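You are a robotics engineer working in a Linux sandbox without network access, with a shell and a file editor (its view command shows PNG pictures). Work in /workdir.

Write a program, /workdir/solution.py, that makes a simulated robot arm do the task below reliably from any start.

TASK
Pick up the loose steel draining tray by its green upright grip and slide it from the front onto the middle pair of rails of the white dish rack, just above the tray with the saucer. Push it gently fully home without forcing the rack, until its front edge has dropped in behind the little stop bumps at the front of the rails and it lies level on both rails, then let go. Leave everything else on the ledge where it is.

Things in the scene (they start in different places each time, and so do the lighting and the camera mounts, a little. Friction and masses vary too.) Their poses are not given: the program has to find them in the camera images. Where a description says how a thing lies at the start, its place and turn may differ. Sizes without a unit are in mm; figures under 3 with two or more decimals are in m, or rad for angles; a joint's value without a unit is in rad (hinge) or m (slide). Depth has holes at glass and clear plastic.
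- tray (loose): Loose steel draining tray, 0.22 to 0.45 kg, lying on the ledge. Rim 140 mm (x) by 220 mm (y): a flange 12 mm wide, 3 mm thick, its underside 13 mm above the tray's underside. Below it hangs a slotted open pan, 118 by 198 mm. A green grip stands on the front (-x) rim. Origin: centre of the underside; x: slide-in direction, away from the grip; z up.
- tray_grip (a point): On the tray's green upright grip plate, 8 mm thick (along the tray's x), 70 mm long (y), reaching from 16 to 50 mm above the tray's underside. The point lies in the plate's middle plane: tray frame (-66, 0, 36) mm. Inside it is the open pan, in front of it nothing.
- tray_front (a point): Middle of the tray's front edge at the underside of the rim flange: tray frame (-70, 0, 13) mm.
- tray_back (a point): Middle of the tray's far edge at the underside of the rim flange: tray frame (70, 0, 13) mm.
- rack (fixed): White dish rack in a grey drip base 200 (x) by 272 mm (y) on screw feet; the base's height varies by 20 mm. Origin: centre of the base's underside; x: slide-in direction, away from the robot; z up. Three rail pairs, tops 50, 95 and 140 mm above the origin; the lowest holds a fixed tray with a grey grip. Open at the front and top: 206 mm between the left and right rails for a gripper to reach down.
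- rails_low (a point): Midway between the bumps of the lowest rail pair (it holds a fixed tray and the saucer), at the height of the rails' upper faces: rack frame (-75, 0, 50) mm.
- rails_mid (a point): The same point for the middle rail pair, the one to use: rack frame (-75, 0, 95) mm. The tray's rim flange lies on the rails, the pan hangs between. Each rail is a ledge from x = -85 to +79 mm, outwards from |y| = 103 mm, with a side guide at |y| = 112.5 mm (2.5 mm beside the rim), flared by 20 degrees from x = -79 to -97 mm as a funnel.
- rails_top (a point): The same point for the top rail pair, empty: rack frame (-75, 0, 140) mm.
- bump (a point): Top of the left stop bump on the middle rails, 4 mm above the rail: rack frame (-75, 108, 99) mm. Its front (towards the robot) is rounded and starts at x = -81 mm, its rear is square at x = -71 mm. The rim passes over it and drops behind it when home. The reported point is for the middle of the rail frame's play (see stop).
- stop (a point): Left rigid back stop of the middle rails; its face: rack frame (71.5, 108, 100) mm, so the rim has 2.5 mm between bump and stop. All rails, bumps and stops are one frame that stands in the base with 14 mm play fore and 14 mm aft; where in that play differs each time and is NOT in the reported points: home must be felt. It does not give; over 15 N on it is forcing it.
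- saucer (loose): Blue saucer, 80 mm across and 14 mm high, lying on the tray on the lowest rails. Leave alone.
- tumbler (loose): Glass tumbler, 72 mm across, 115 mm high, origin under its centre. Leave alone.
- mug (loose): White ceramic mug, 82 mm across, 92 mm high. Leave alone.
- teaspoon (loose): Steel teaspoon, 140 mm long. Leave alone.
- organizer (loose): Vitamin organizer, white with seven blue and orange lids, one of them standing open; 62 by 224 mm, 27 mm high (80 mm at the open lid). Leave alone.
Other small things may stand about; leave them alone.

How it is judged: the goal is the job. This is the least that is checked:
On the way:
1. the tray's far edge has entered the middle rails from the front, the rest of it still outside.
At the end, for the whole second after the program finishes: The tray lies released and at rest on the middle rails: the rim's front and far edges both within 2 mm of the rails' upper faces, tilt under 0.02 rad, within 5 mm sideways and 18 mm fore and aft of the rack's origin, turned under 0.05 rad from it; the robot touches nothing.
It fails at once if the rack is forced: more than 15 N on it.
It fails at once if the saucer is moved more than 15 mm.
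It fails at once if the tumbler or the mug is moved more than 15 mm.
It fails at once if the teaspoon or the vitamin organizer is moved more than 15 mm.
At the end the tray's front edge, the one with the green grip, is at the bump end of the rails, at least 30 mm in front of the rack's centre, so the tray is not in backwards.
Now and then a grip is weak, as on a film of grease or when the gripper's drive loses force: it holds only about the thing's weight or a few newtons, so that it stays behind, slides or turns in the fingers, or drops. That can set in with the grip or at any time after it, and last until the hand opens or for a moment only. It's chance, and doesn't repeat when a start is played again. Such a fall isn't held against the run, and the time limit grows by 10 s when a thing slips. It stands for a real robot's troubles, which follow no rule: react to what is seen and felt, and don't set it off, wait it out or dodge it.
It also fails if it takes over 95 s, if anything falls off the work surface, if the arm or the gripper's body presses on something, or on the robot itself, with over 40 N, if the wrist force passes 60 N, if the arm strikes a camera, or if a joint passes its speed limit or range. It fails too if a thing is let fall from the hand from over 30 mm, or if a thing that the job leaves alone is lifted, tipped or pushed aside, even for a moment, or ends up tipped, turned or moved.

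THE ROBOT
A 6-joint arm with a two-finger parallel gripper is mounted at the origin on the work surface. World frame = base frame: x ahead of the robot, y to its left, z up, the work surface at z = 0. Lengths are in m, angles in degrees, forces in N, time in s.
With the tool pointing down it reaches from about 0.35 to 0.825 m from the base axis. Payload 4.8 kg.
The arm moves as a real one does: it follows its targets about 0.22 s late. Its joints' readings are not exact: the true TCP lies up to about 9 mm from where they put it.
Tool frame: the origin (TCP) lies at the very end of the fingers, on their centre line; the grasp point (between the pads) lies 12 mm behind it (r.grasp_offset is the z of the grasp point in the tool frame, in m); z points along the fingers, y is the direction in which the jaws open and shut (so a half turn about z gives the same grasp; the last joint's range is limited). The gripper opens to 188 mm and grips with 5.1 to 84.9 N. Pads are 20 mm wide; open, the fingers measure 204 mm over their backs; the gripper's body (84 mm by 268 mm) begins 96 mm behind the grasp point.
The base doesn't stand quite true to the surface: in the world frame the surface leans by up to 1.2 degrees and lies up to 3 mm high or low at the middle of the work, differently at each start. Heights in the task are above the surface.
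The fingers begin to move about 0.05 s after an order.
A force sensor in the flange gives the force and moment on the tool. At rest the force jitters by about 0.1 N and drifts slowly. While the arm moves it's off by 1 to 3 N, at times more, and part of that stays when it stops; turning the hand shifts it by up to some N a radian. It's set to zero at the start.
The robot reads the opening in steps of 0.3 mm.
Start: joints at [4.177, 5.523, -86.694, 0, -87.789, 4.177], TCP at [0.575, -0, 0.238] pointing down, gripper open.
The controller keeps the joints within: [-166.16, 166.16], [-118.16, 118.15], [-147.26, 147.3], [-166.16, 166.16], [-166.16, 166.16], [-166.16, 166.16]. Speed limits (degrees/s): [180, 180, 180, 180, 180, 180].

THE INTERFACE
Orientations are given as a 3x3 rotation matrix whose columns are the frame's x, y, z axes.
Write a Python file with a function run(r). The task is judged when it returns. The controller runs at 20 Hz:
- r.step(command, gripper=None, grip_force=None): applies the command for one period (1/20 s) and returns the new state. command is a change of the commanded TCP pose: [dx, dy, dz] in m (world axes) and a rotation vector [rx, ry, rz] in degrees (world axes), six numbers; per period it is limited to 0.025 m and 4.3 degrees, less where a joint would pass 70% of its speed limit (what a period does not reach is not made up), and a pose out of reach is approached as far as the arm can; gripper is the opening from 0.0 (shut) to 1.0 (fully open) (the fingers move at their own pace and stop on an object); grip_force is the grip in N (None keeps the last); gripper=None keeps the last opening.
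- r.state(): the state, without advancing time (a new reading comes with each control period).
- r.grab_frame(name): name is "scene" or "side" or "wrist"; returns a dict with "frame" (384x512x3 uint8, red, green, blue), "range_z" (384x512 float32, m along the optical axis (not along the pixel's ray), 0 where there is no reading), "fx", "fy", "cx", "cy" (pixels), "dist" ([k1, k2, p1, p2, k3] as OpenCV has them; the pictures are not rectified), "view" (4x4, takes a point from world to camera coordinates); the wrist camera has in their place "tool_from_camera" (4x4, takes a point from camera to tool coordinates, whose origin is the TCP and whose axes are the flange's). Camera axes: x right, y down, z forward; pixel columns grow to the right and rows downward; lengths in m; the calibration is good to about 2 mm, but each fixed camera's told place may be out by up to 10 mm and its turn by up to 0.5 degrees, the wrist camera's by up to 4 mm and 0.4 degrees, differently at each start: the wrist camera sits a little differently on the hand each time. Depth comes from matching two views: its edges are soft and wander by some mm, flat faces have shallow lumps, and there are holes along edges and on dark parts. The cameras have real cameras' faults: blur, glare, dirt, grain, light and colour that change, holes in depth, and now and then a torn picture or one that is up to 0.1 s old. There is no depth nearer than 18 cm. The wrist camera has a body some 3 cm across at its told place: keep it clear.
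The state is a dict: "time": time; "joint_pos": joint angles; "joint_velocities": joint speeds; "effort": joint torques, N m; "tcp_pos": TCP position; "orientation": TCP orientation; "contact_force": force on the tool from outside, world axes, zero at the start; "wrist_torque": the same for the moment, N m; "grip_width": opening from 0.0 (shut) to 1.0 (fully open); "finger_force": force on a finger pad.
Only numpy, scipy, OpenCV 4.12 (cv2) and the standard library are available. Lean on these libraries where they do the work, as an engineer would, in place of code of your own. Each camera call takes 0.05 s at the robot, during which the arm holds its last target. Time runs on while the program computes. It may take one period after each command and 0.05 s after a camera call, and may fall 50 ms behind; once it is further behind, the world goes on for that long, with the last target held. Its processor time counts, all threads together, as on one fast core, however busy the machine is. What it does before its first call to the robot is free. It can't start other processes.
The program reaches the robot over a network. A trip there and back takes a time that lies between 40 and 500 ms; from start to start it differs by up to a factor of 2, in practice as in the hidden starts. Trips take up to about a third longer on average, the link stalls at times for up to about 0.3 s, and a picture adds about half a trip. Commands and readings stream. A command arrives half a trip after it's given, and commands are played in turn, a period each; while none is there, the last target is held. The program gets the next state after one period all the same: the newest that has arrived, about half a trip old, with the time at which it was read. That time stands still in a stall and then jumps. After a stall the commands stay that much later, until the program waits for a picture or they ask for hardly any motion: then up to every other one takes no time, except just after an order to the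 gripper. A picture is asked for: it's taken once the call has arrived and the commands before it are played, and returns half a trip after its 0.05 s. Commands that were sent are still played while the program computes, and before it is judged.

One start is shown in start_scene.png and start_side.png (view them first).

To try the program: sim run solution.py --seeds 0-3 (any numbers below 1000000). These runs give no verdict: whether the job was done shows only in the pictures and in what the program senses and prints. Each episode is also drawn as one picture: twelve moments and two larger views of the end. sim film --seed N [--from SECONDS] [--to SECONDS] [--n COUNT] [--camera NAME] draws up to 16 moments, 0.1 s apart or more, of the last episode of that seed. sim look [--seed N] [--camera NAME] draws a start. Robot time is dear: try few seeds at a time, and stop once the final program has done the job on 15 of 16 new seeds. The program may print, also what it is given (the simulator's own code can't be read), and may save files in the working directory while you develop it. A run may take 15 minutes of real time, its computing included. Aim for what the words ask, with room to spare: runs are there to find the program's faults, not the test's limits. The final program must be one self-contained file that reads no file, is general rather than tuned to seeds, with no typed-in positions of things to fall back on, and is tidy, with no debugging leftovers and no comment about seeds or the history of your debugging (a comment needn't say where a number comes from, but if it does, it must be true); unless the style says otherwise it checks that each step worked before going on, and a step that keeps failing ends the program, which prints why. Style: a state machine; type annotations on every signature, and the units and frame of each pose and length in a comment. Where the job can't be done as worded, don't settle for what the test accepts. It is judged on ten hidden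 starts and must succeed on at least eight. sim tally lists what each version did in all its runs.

View /workdir/start_scene.png

View /workdir/start_side.png

```bash
cd /workdir; ls -la; sim --help; sim run --help; sim look --help; sim film --help; nproc; python3 -c "import numpy, scipy, cv2; print(numpy.__version__, scipy.__version__, cv2.__version__)"; python3 -c "import matplotlib"
```

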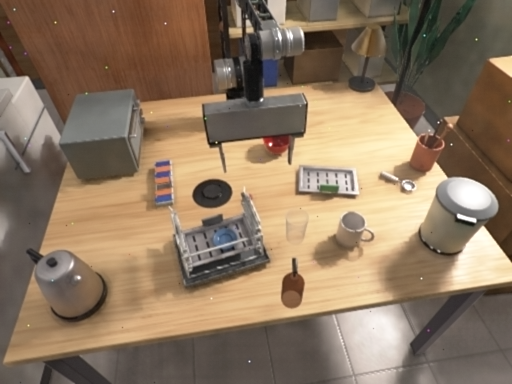

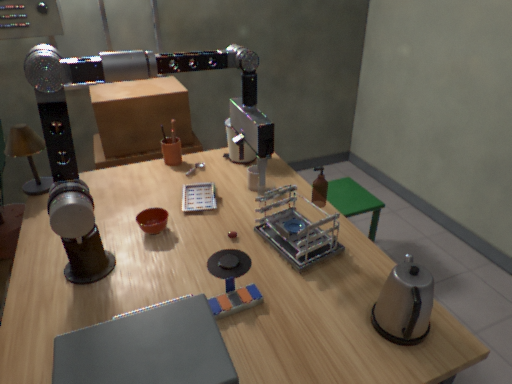

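```text
total 520
drwxr-xr-x  3 agent agent   4096 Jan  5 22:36 .
drwxr-xr-x 23 root  root    4096 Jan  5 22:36 ..
drwxr-xr-x  2 agent agent   4096 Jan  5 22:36 pics
-rw-r--r--  1 agent agent 249695 Jan  1  1970 start_scene.png
-rw-r--r--  1 agent agent 267173 Jan  1  1970 start_side.png
usage: sim [-h] {run,look,film,tally} ...

positional arguments:
  {run,look,film,tally}

options:
  -h, --help            show this help message and exit
usage: sim run [-h] [--seeds SEEDS] [--film] program

positional arguments:
  program

options:
  -h, --help     show this help message and exit
  --seeds SEEDS
  --film
usage: sim look [-h] [--seed SEED] [--camera CAMERA]

options:
  -h, --help       show this help message and exit
  --seed SEED
  --camera CAMERA
usage: sim film [-h] [--seed SEED] [--from START] [--to STOP] [--n N]
                [--camera CAMERA]

options:
  -h, --help       show this help message and exit
  --seed SEED
  --from START
  --to STOP
  --n N
  --camera CAMERA
4
2.3.5 1.16.1 4.12.0
Traceback (most recent call last):
  File "<string>", line 1, in <module>
    import matplotlib
ModuleNotFoundError: No module named 'matplotlib'
```

```bash
cd /workdir; for s in 1 2 3 4 5 6; do sim look --seed $s; done; sim look --seed 1 --camera wrist; ls pics; sim tally
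```

```text
picture: /workdir/pics/look_1.png
picture: /workdir/pics/look_2.png
picture: /workdir/pics/look_3.png
picture: /workdir/pics/look_4.png
picture: /workdir/pics/look_5.png
picture: /workdir/pics/look_6.png
picture: /workdir/pics/look_7.png
look_1.png
look_2.png
look_3.png
look_4.png
look_5.png
look_6.png
look_7.png
no runs yet
```

```bash
cd /workdir; python3 -c "
import cv2,numpy as np
ims=[cv2.imread(f'pics/look_{i}.png') for i in range(1,8)]
print([i.shape for i in ims])
cv2.imwrite('m.png',np.vstack([np.hstack(ims[:3]),np.hstack(ims[3:6])]))
"
```

View /workdir/m.png

View /workdir/pics/look_7.png

```text
[(384, 512, 3), (384, 512, 3), (384, 512, 3), (384, 512, 3), (384, 512, 3), (384, 512, 3), (384, 512, 3)]
```

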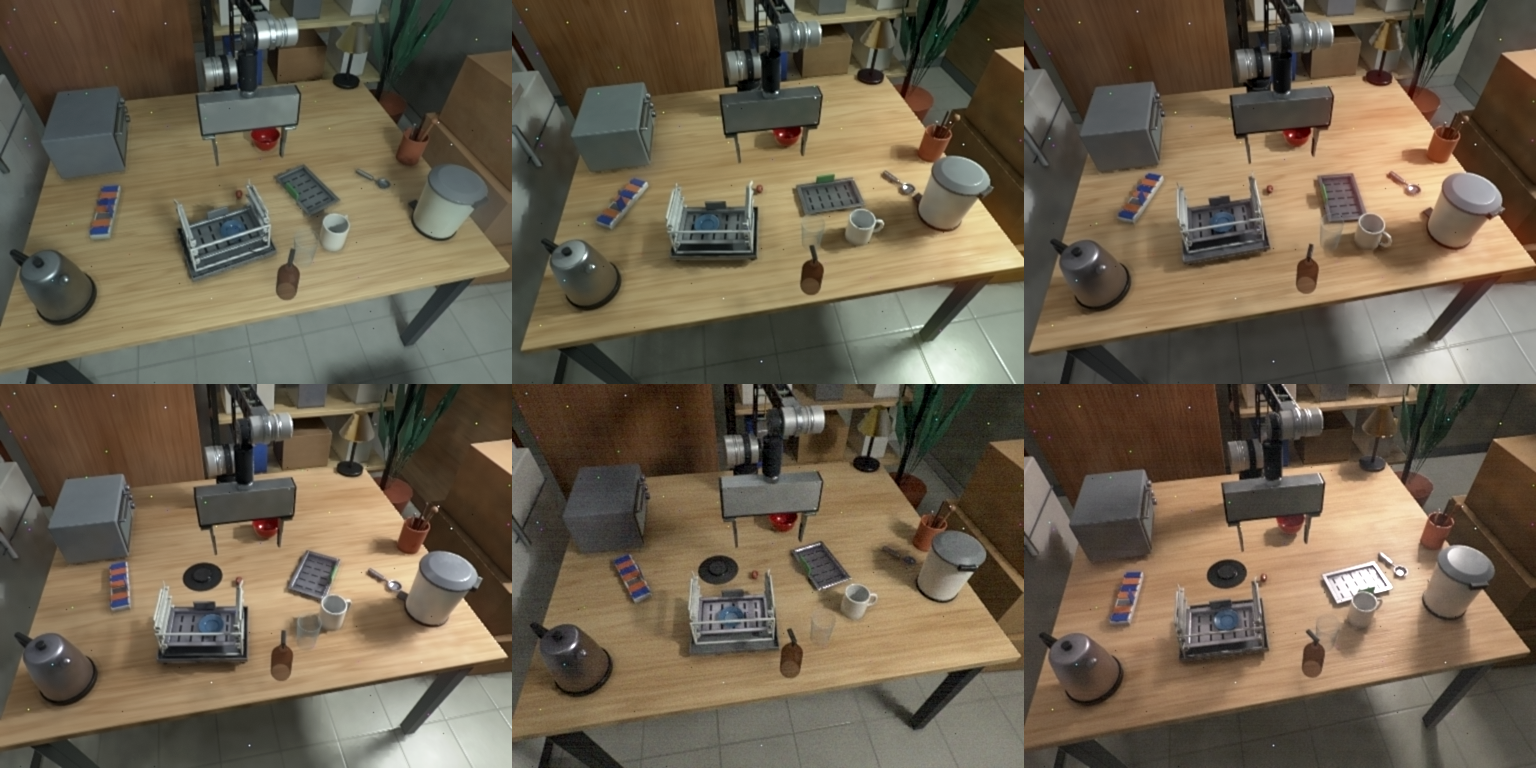

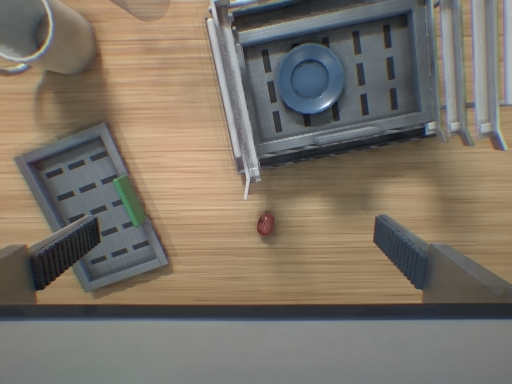

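```bash
cd /workdir; mkdir -p data; cat > probe.py <<'E'
import numpy as np, pickle, time, os
def run(r):
    np.set_printoptions(precision=4,suppress=True)
    s=r.state(); print(s, r.grasp_offset, [a for a in dir(r) if not a.startswith('_')])
    out={}
    for n in ['scene','side','wrist']:
        out[n]=[]
        for k in range(3):
            f=r.grab_frame(n); f['state']=r.state(); out[n].append(f); print(n,r.state()['time'])
        print({k:v for k,v in f.items() if k not in('frame','range_z','state')})
    for i in range(30):
        s=r.step([0,0,0.01 if i<12 else 0,0,0,0], gripper=0.2 if i==0 else None); print(s['time'],s['tcp_pos'],s['contact_force'],s['grip_width'])
    out['w2']=[]
    for k in range(3):
        f=r.grab_frame('wrist'); f['state']=r.state(); out['w2'].append(f)
    pickle.dump(out,open('data/probe_%d.pkl'%len(os.listdir('data')),'wb'))
E
sim run probe.py --seeds 1; ls data
```

```text
seed 1: ran (8.37 s)
  peaks (forces smoothed over 0.04 s; joint_speed as a share of its limit): {'wrist_N': 1.99, 'joint_speed': 0.14}
  printed:
    {'time': 0.0, 'joint_pos': array([  4.1743,   5.5284, -87.0769,   0.2606, -88.0246,   4.1982]), 'joint_velocities': array([ 0.0035, -0.0189, -0.1123,  0.019 ,  0.1163,  0.0917]), 'effort': array([ -0.0397, -33.8715,  19.4841,  -1.213 ,  -0.3157,   0.0098]), 'tcp_pos': array([0.5707, 0.0013, 0.2346]), 'orientation': array([[ 0.9999, -0.0006, -0.0113],
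           [-0.0006, -1.    ,  0.0037],
           [-0.0113, -0.0037, -0.9999]]), 'contact_force': array([0., 0., 0.]), 'wrist_torque': array([0.0094, 0.0063, 0.0036]), 'finger_force': 0.0, 'grip_width': 1.0004783163265305} -0.0115 ['PlanningError', 'grab_frame', 'grasp_offset', 'state', 'step']
    scene 0.3
    scene 0.7667
    scene 1.2333
    {'fx': 350.6773333333333, 'fy': 350.6773333333333, 'cx': 255.5, 'cy': 191.5, 'dist': array([-0.05,  0.06,  0.  ,  0.  ,  0.  ]), 'view': array([[ 0.2011,  0.9796,  0.0047, -0.1326],
           [ 0.7044, -0.1413, -0.6956, -0.3399],
           [-0.6807,  0.1432, -0.7184,  1.6172],
           [ 0.    ,  0.    ,  0.    ,  1.    ]])}
    side 1.6917
    side 2.15
    side 2.6083
    {'fx': 370.49066666666664, 'fy': 370.3306666666667, 'cx': 255.6653333333333, 'cy': 195.94799999999998, 'dist': array([-0.0074, -0.0532, -0.0006,  0.    ,  0.0362]), 'view': array([[ 0.921 , -0.3875, -0.0397, -0.5487],
           [-0.2394, -0.4829, -0.8423,  0.2396],
           [ 0.3072,  0.7853, -0.5375,  1.233 ],
           [ 0.    ,  0.    ,  0.    ,  1.    ]])}
    wrist 3.0667
    wrist 3.55
    wrist 4.0083
    {'fx': 313.112, 'fy': 312.664, 'cx': 255.58800000000002, 'cy': 188.196, 'dist': array([-0.0549,  0.062 ,  0.0002, -0.    , -0.021 ]), 'tool_from_camera': array([[ 0.0004, -0.9721, -0.2344,  0.0753],
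           [ 1.    ,  0.0007, -0.0015,  0.0116],
           [ 0.0016, -0.2344,  0.9721, -0.2024],
           [ 0.    ,  0.    ,  0.    ,  1.    ]])}
    4.0417 [0.5707 0.0014 0.2347] [-0.2025  0.3456  0.0951] 1.0004783163265305
    4.1083 [0.5707 0.0014 0.2347] [0.219  0.3299 0.028 ] 1.0004783163265305
    4.15 [0.5707 0.0013 0.2347] [ 0.0073  0.2143 -0.0011] 1.0004783163265305
    4.2 [0.5707 0.0013 0.2346] [-0.1206  0.1978  0.003 ] 1.0004783163265305
    4.2583 [0.5707 0.0013 0.2346] [-0.0893  0.1452 -0.0199] 1.0004783163265305
    4.3083 [0.5707 0.0014 0.2347] [-0.102   0.1047  0.0555] 1.0004783163265305
    4.3583 [0.5707 0.0013 0.2346] [-0.0809  0.4261 -0.0447] 0.991140518707483
    4.4083 [0.5702 0.0014 0.2353] [-0.3163  0.4254 -1.4108] 0.9484534438775509
    4.4583 [0.5704 0.0013 0.2391] [-0.5047  0.0343 -1.7535] 0.8910926870748299
    4.5083 [0.5716 0.0013 0.2457] [ 0.2095  0.8462 -0.468 ] 0.8297300170068027
    4.55 [0.5724 0.001  0.252 ] [1.7489 0.4231 0.2144] 0.7763711734693878
    4.6083 [0.5734 0.0008 0.2611] [ 1.0715 -0.0179  0.0786] 0.7016687925170068
    4.6583 [0.5738 0.0006 0.2696] [ 1.287  -0.4946 -1.1959] 0.6376381802721088
    4.7083 [0.5741 0.0006 0.2787] [ 1.2784 -1.5389 -1.1803] 0.5736075680272108
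    4.7583 [0.5743 0.0006 0.2883] [ 0.6976 -0.6855 -0.6493] 0.5095769557823129
    4.8083 [0.5743 0.0006 0.2985] [ 0.1139  0.2974 -0.1684] 0.44554634353741496
    4.8583 [0.5742 0.0006 0.3092] [ 0.159   0.9328 -0.0473] 0.38018176020408156
    4.9 [0.5743 0.0006 0.3179] [-0.1838  0.4283 -0.0169] 0.32682291666666663
    4.9583 [0.5742 0.0006 0.3295] [-1.3454 -0.9928 -0.3146] 0.2521205357142857
    5.0083 [0.5743 0.0005 0.3388] [-0.5145  0.052   1.3554] 0.21877125850340137
    5.0583 [0.5743 0.0005 0.3462] [-1.226   0.4109  1.0289] 0.20676551870748297
    5.075 [0.5743 0.0006 0.3481] [-0.8209  0.5363  0.871 ] 0.20409757653061225
    5.1583 [0.5743 0.0003 0.3541] [-0.029  -0.4283  0.6693] 0.20142963435374148
    5.2083 [0.5743 0.0003 0.3557] [0.297  0.529  0.0478] 0.20009566326530612
    5.2583 [0.5744 0.0002 0.3567] [-0.0226  0.8244 -0.5724] 0.20009566326530612
    5.3083 [0.5744 0.0003 0.3572] [-0.1432  0.5668 -0.1859] 0.20009566326530612
    5.3583 [0.5745 0.0003 0.3576] [ 0.0366  0.2304 -0.2268] 0.20009566326530612
    5.4083 [0.5746 0.0001 0.3578] [-0.0879  0.1898 -0.4383] 0.20009566326530612
    5.45 [0.5746 0.     0.358 ] [-0.0502  0.0592 -0.312 ] 0.20009566326530612
    5.4833 [0.5747 0.     0.358 ] [-0.0645  0.5955 -0.3155] 0.20009566326530612
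seed 1 drawn, picture: /workdir/pics/film_1_1.png
1 run
probe_0.pkl
```

```bash
cd /workdir; cat > viz.py <<'E'
import numpy as np, cv2, pickle
def cloud(f):
    h,w=f['range_z'].shape
    K=np.array([[f['fx'],0,f['cx']],[0,f['fy'],f['cy']],[0,0,1]])
    u,v=np.meshgrid(np.arange(w),np.arange(h))
    p=cv2.undistortPoints(np.stack([u,v],-1).reshape(-1,1,2).astype(np.float64),K,np.array(f['dist'])).reshape(h,w,2)
    z=f['range_z']; P=np.dstack([p*z[...,None],z])
    T=camT(f)
    W=P@T[:3,:3].T+T[:3,3]; W[z==0]=np.nan
    return W
def camT(f):
    if 'view' in f: return np.linalg.inv(f['view'])
    T=np.eye(4);T[:3,:3]=f['state']['orientation'];T[:3,3]=f['state']['tcp_pos'];return T@f['tool_from_camera']
def hm(f,lo=-0.02,hi=0.2):
    W=cloud(f); z=W[...,2]
    im=cv2.applyColorMap((np.clip(np.nan_to_num((z-lo)/(hi-lo)),0,1)*255).astype(np.uint8),cv2.COLORMAP_TURBO); im[np.isnan(z)]=0
    return np.hstack([f['frame'][...,::-1],im])
E
python3 -c "
from viz import *
d=pickle.load(open('data/probe_0.pkl','rb'))
cv2.imwrite('m.png',cv2.resize(np.vstack([hm(d[k][0]) for k in d]),None,fx=1.3,fy=1.3))
"
```

View /workdir/m.png

View /workdir/pics/film_1_1.png

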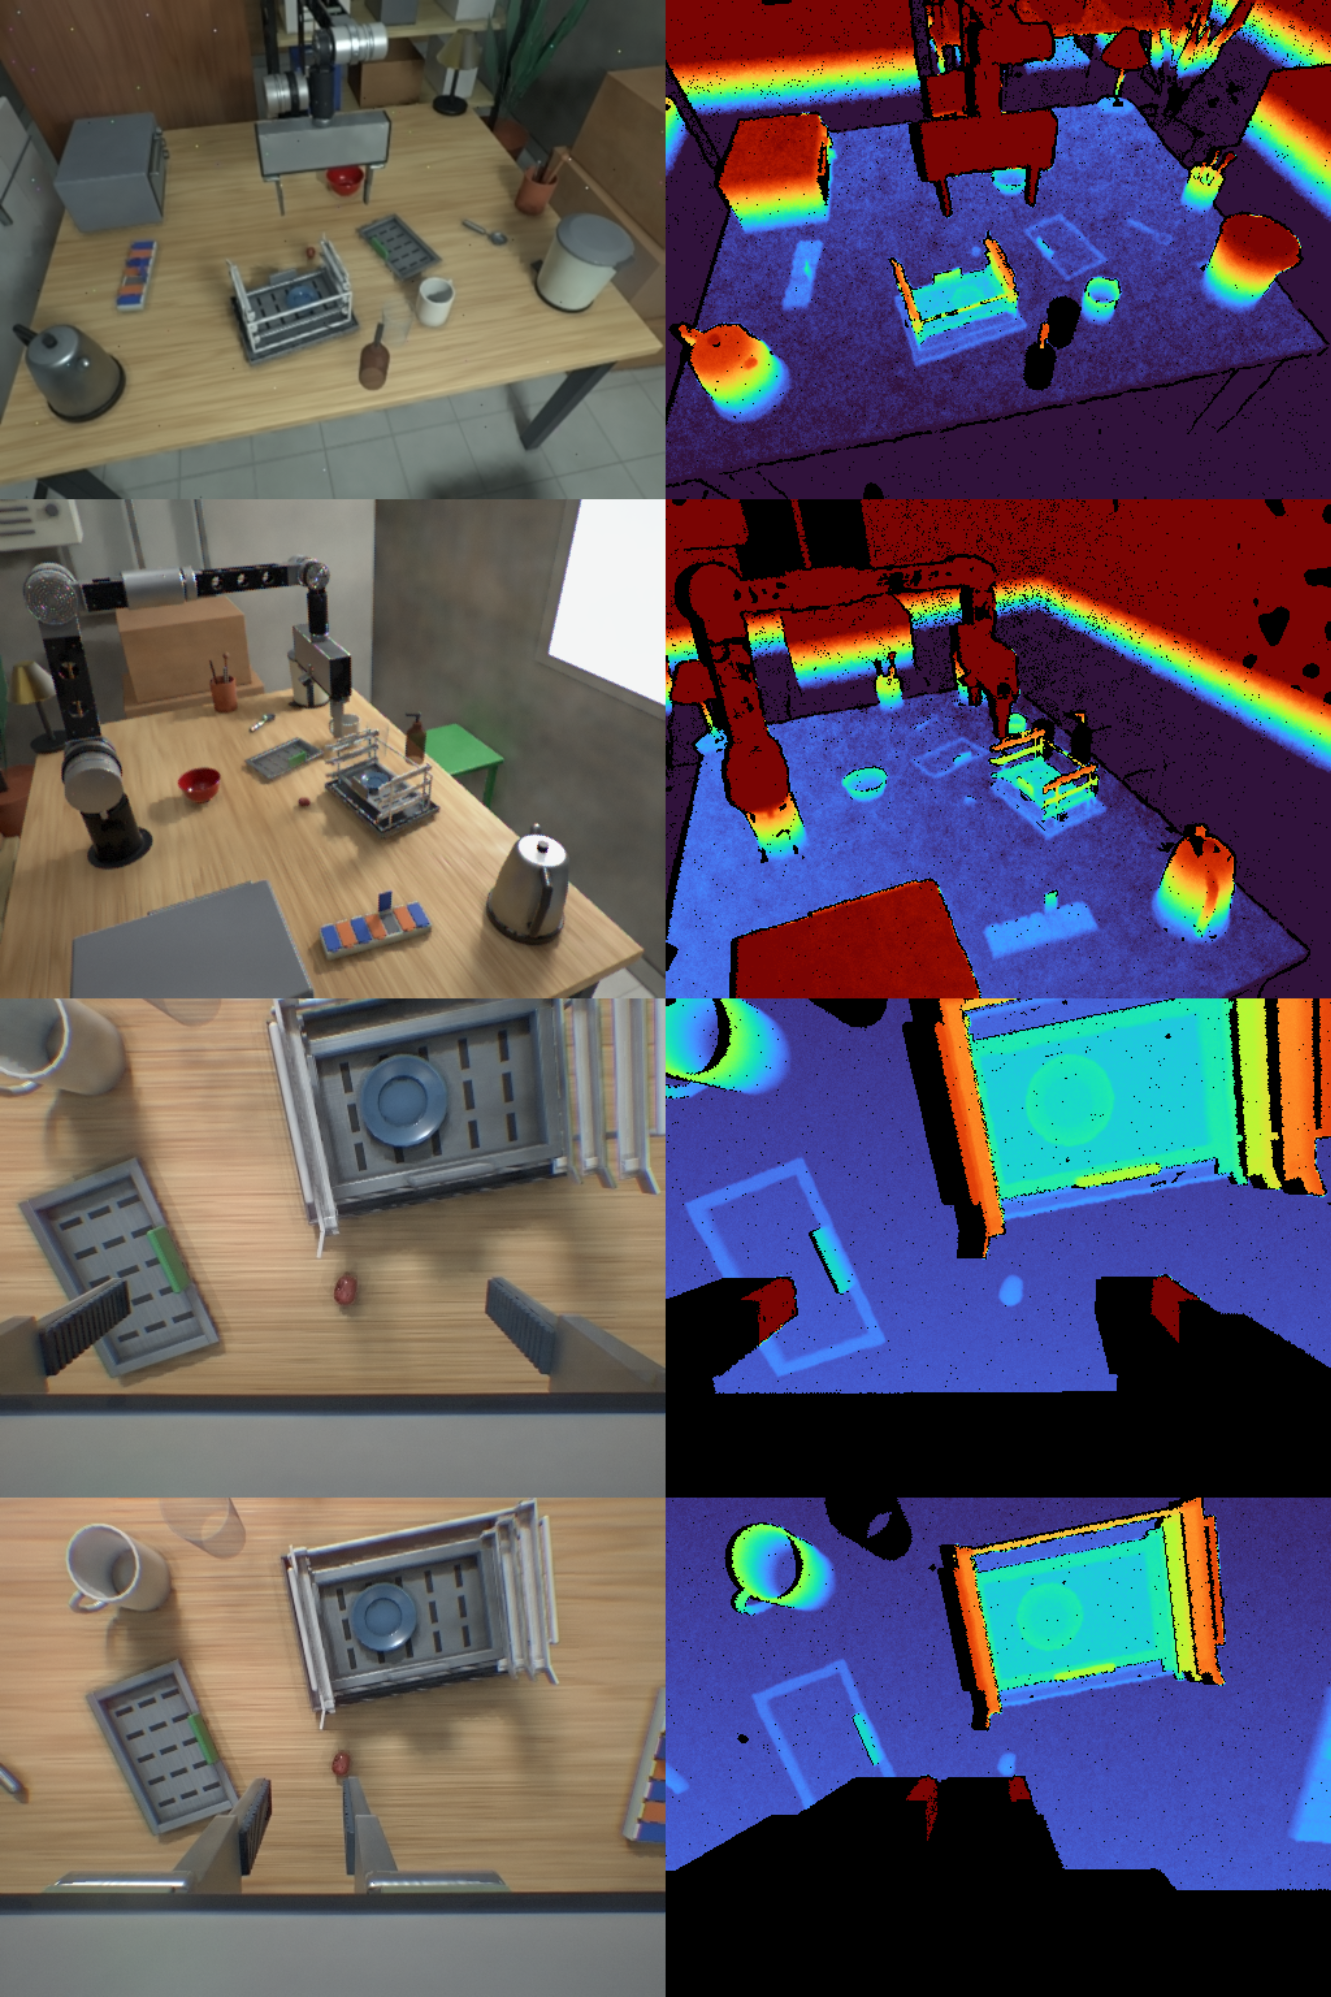

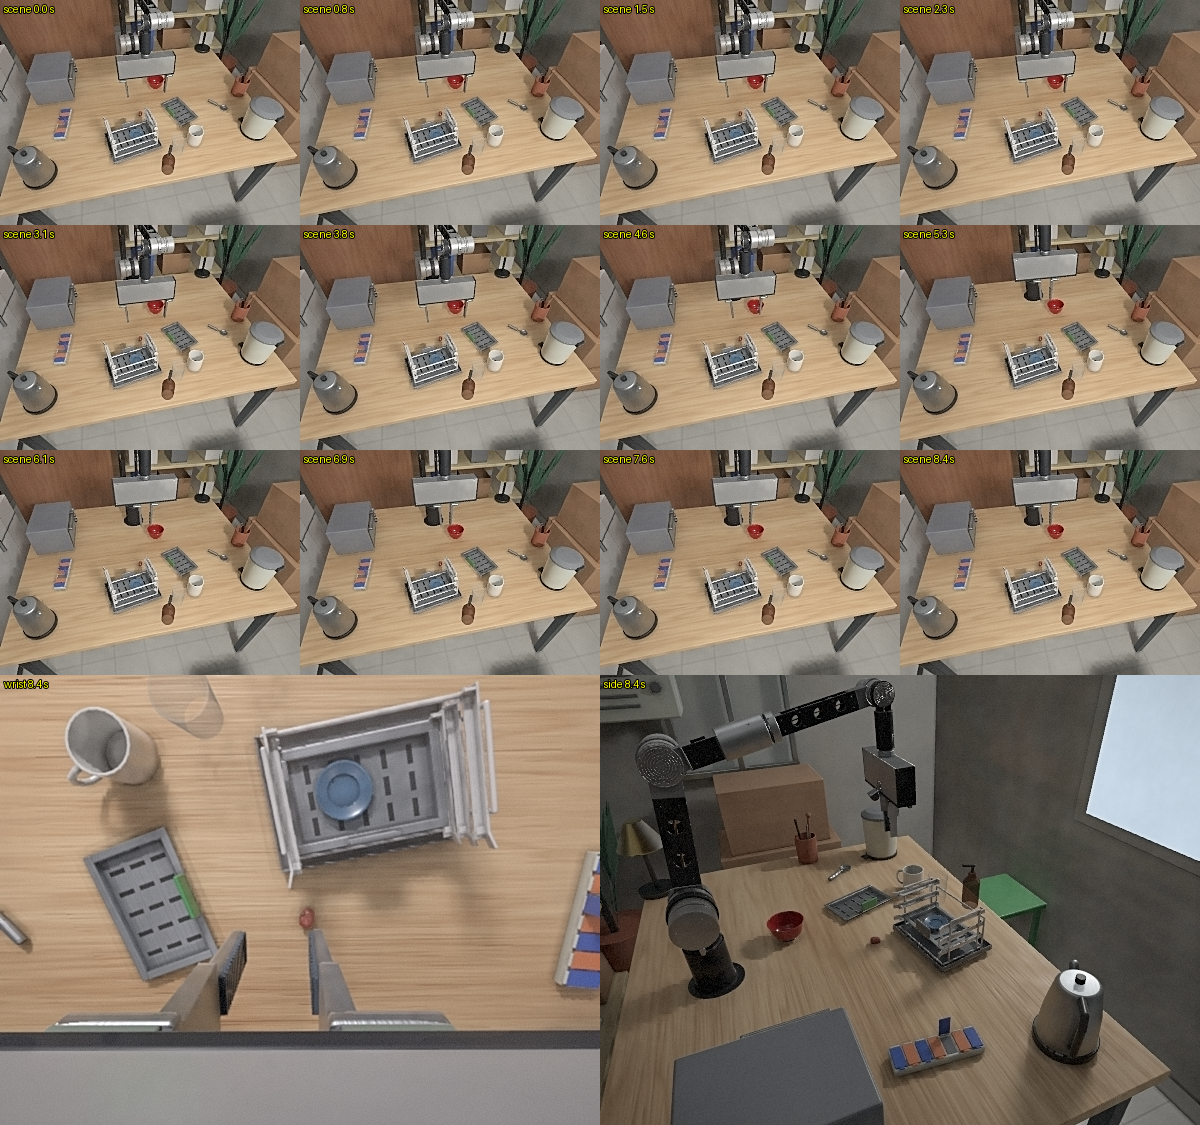

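```bash
cd /workdir; python3 -c "
from viz import *
np.set_printoptions(precision=4,suppress=True)
d=pickle.load(open('data/probe_0.pkl','rb'))
W=cloud(d['w2'][0])
for u,v in [(325,90),(333,134),(155,186),(115,192),(290,205),(270,100),(380,75)]: print(u,v,W[v,u])
W=cloud(d['scene'][0])
for n,u,v in [('bowl',265,140),('bin',455,185),('bottle',293,242),('mug',333,238),('spoon',380,182),('org',105,210),('kettle',48,262),('oven',90,105),('cup',412,150)]: print(n,W[v,u])
"
```

```text
325 90 [ 0.6866 -0.1216  0.0409]
333 134 [ 0.619  -0.1303  0.073 ]
155 186 [0.5298 0.1602 0.0457]
115 192 [0.5077 0.2515 0.0005]
290 205 [ 0.4827 -0.075  -0.0003]
270 100 [ 0.6706 -0.0335  0.0464]
380 75 [ 0.7081 -0.2015  0.0583]
bowl [0.2154 0.132  0.0151]
bin [0.7742 0.5766 0.2059]
bottle [ 0.7296  0.1106 -0.0093]
mug [0.7842 0.2173 0.0559]
spoon [ 0.5304  0.5119 -0.0034]
org [ 0.4888 -0.4958  0.0151]
kettle [ 0.7961 -0.5585  0.1777]
oven [ 0.094  -0.5352  0.1939]
cup [0.4555 0.6624 0.0699]
```

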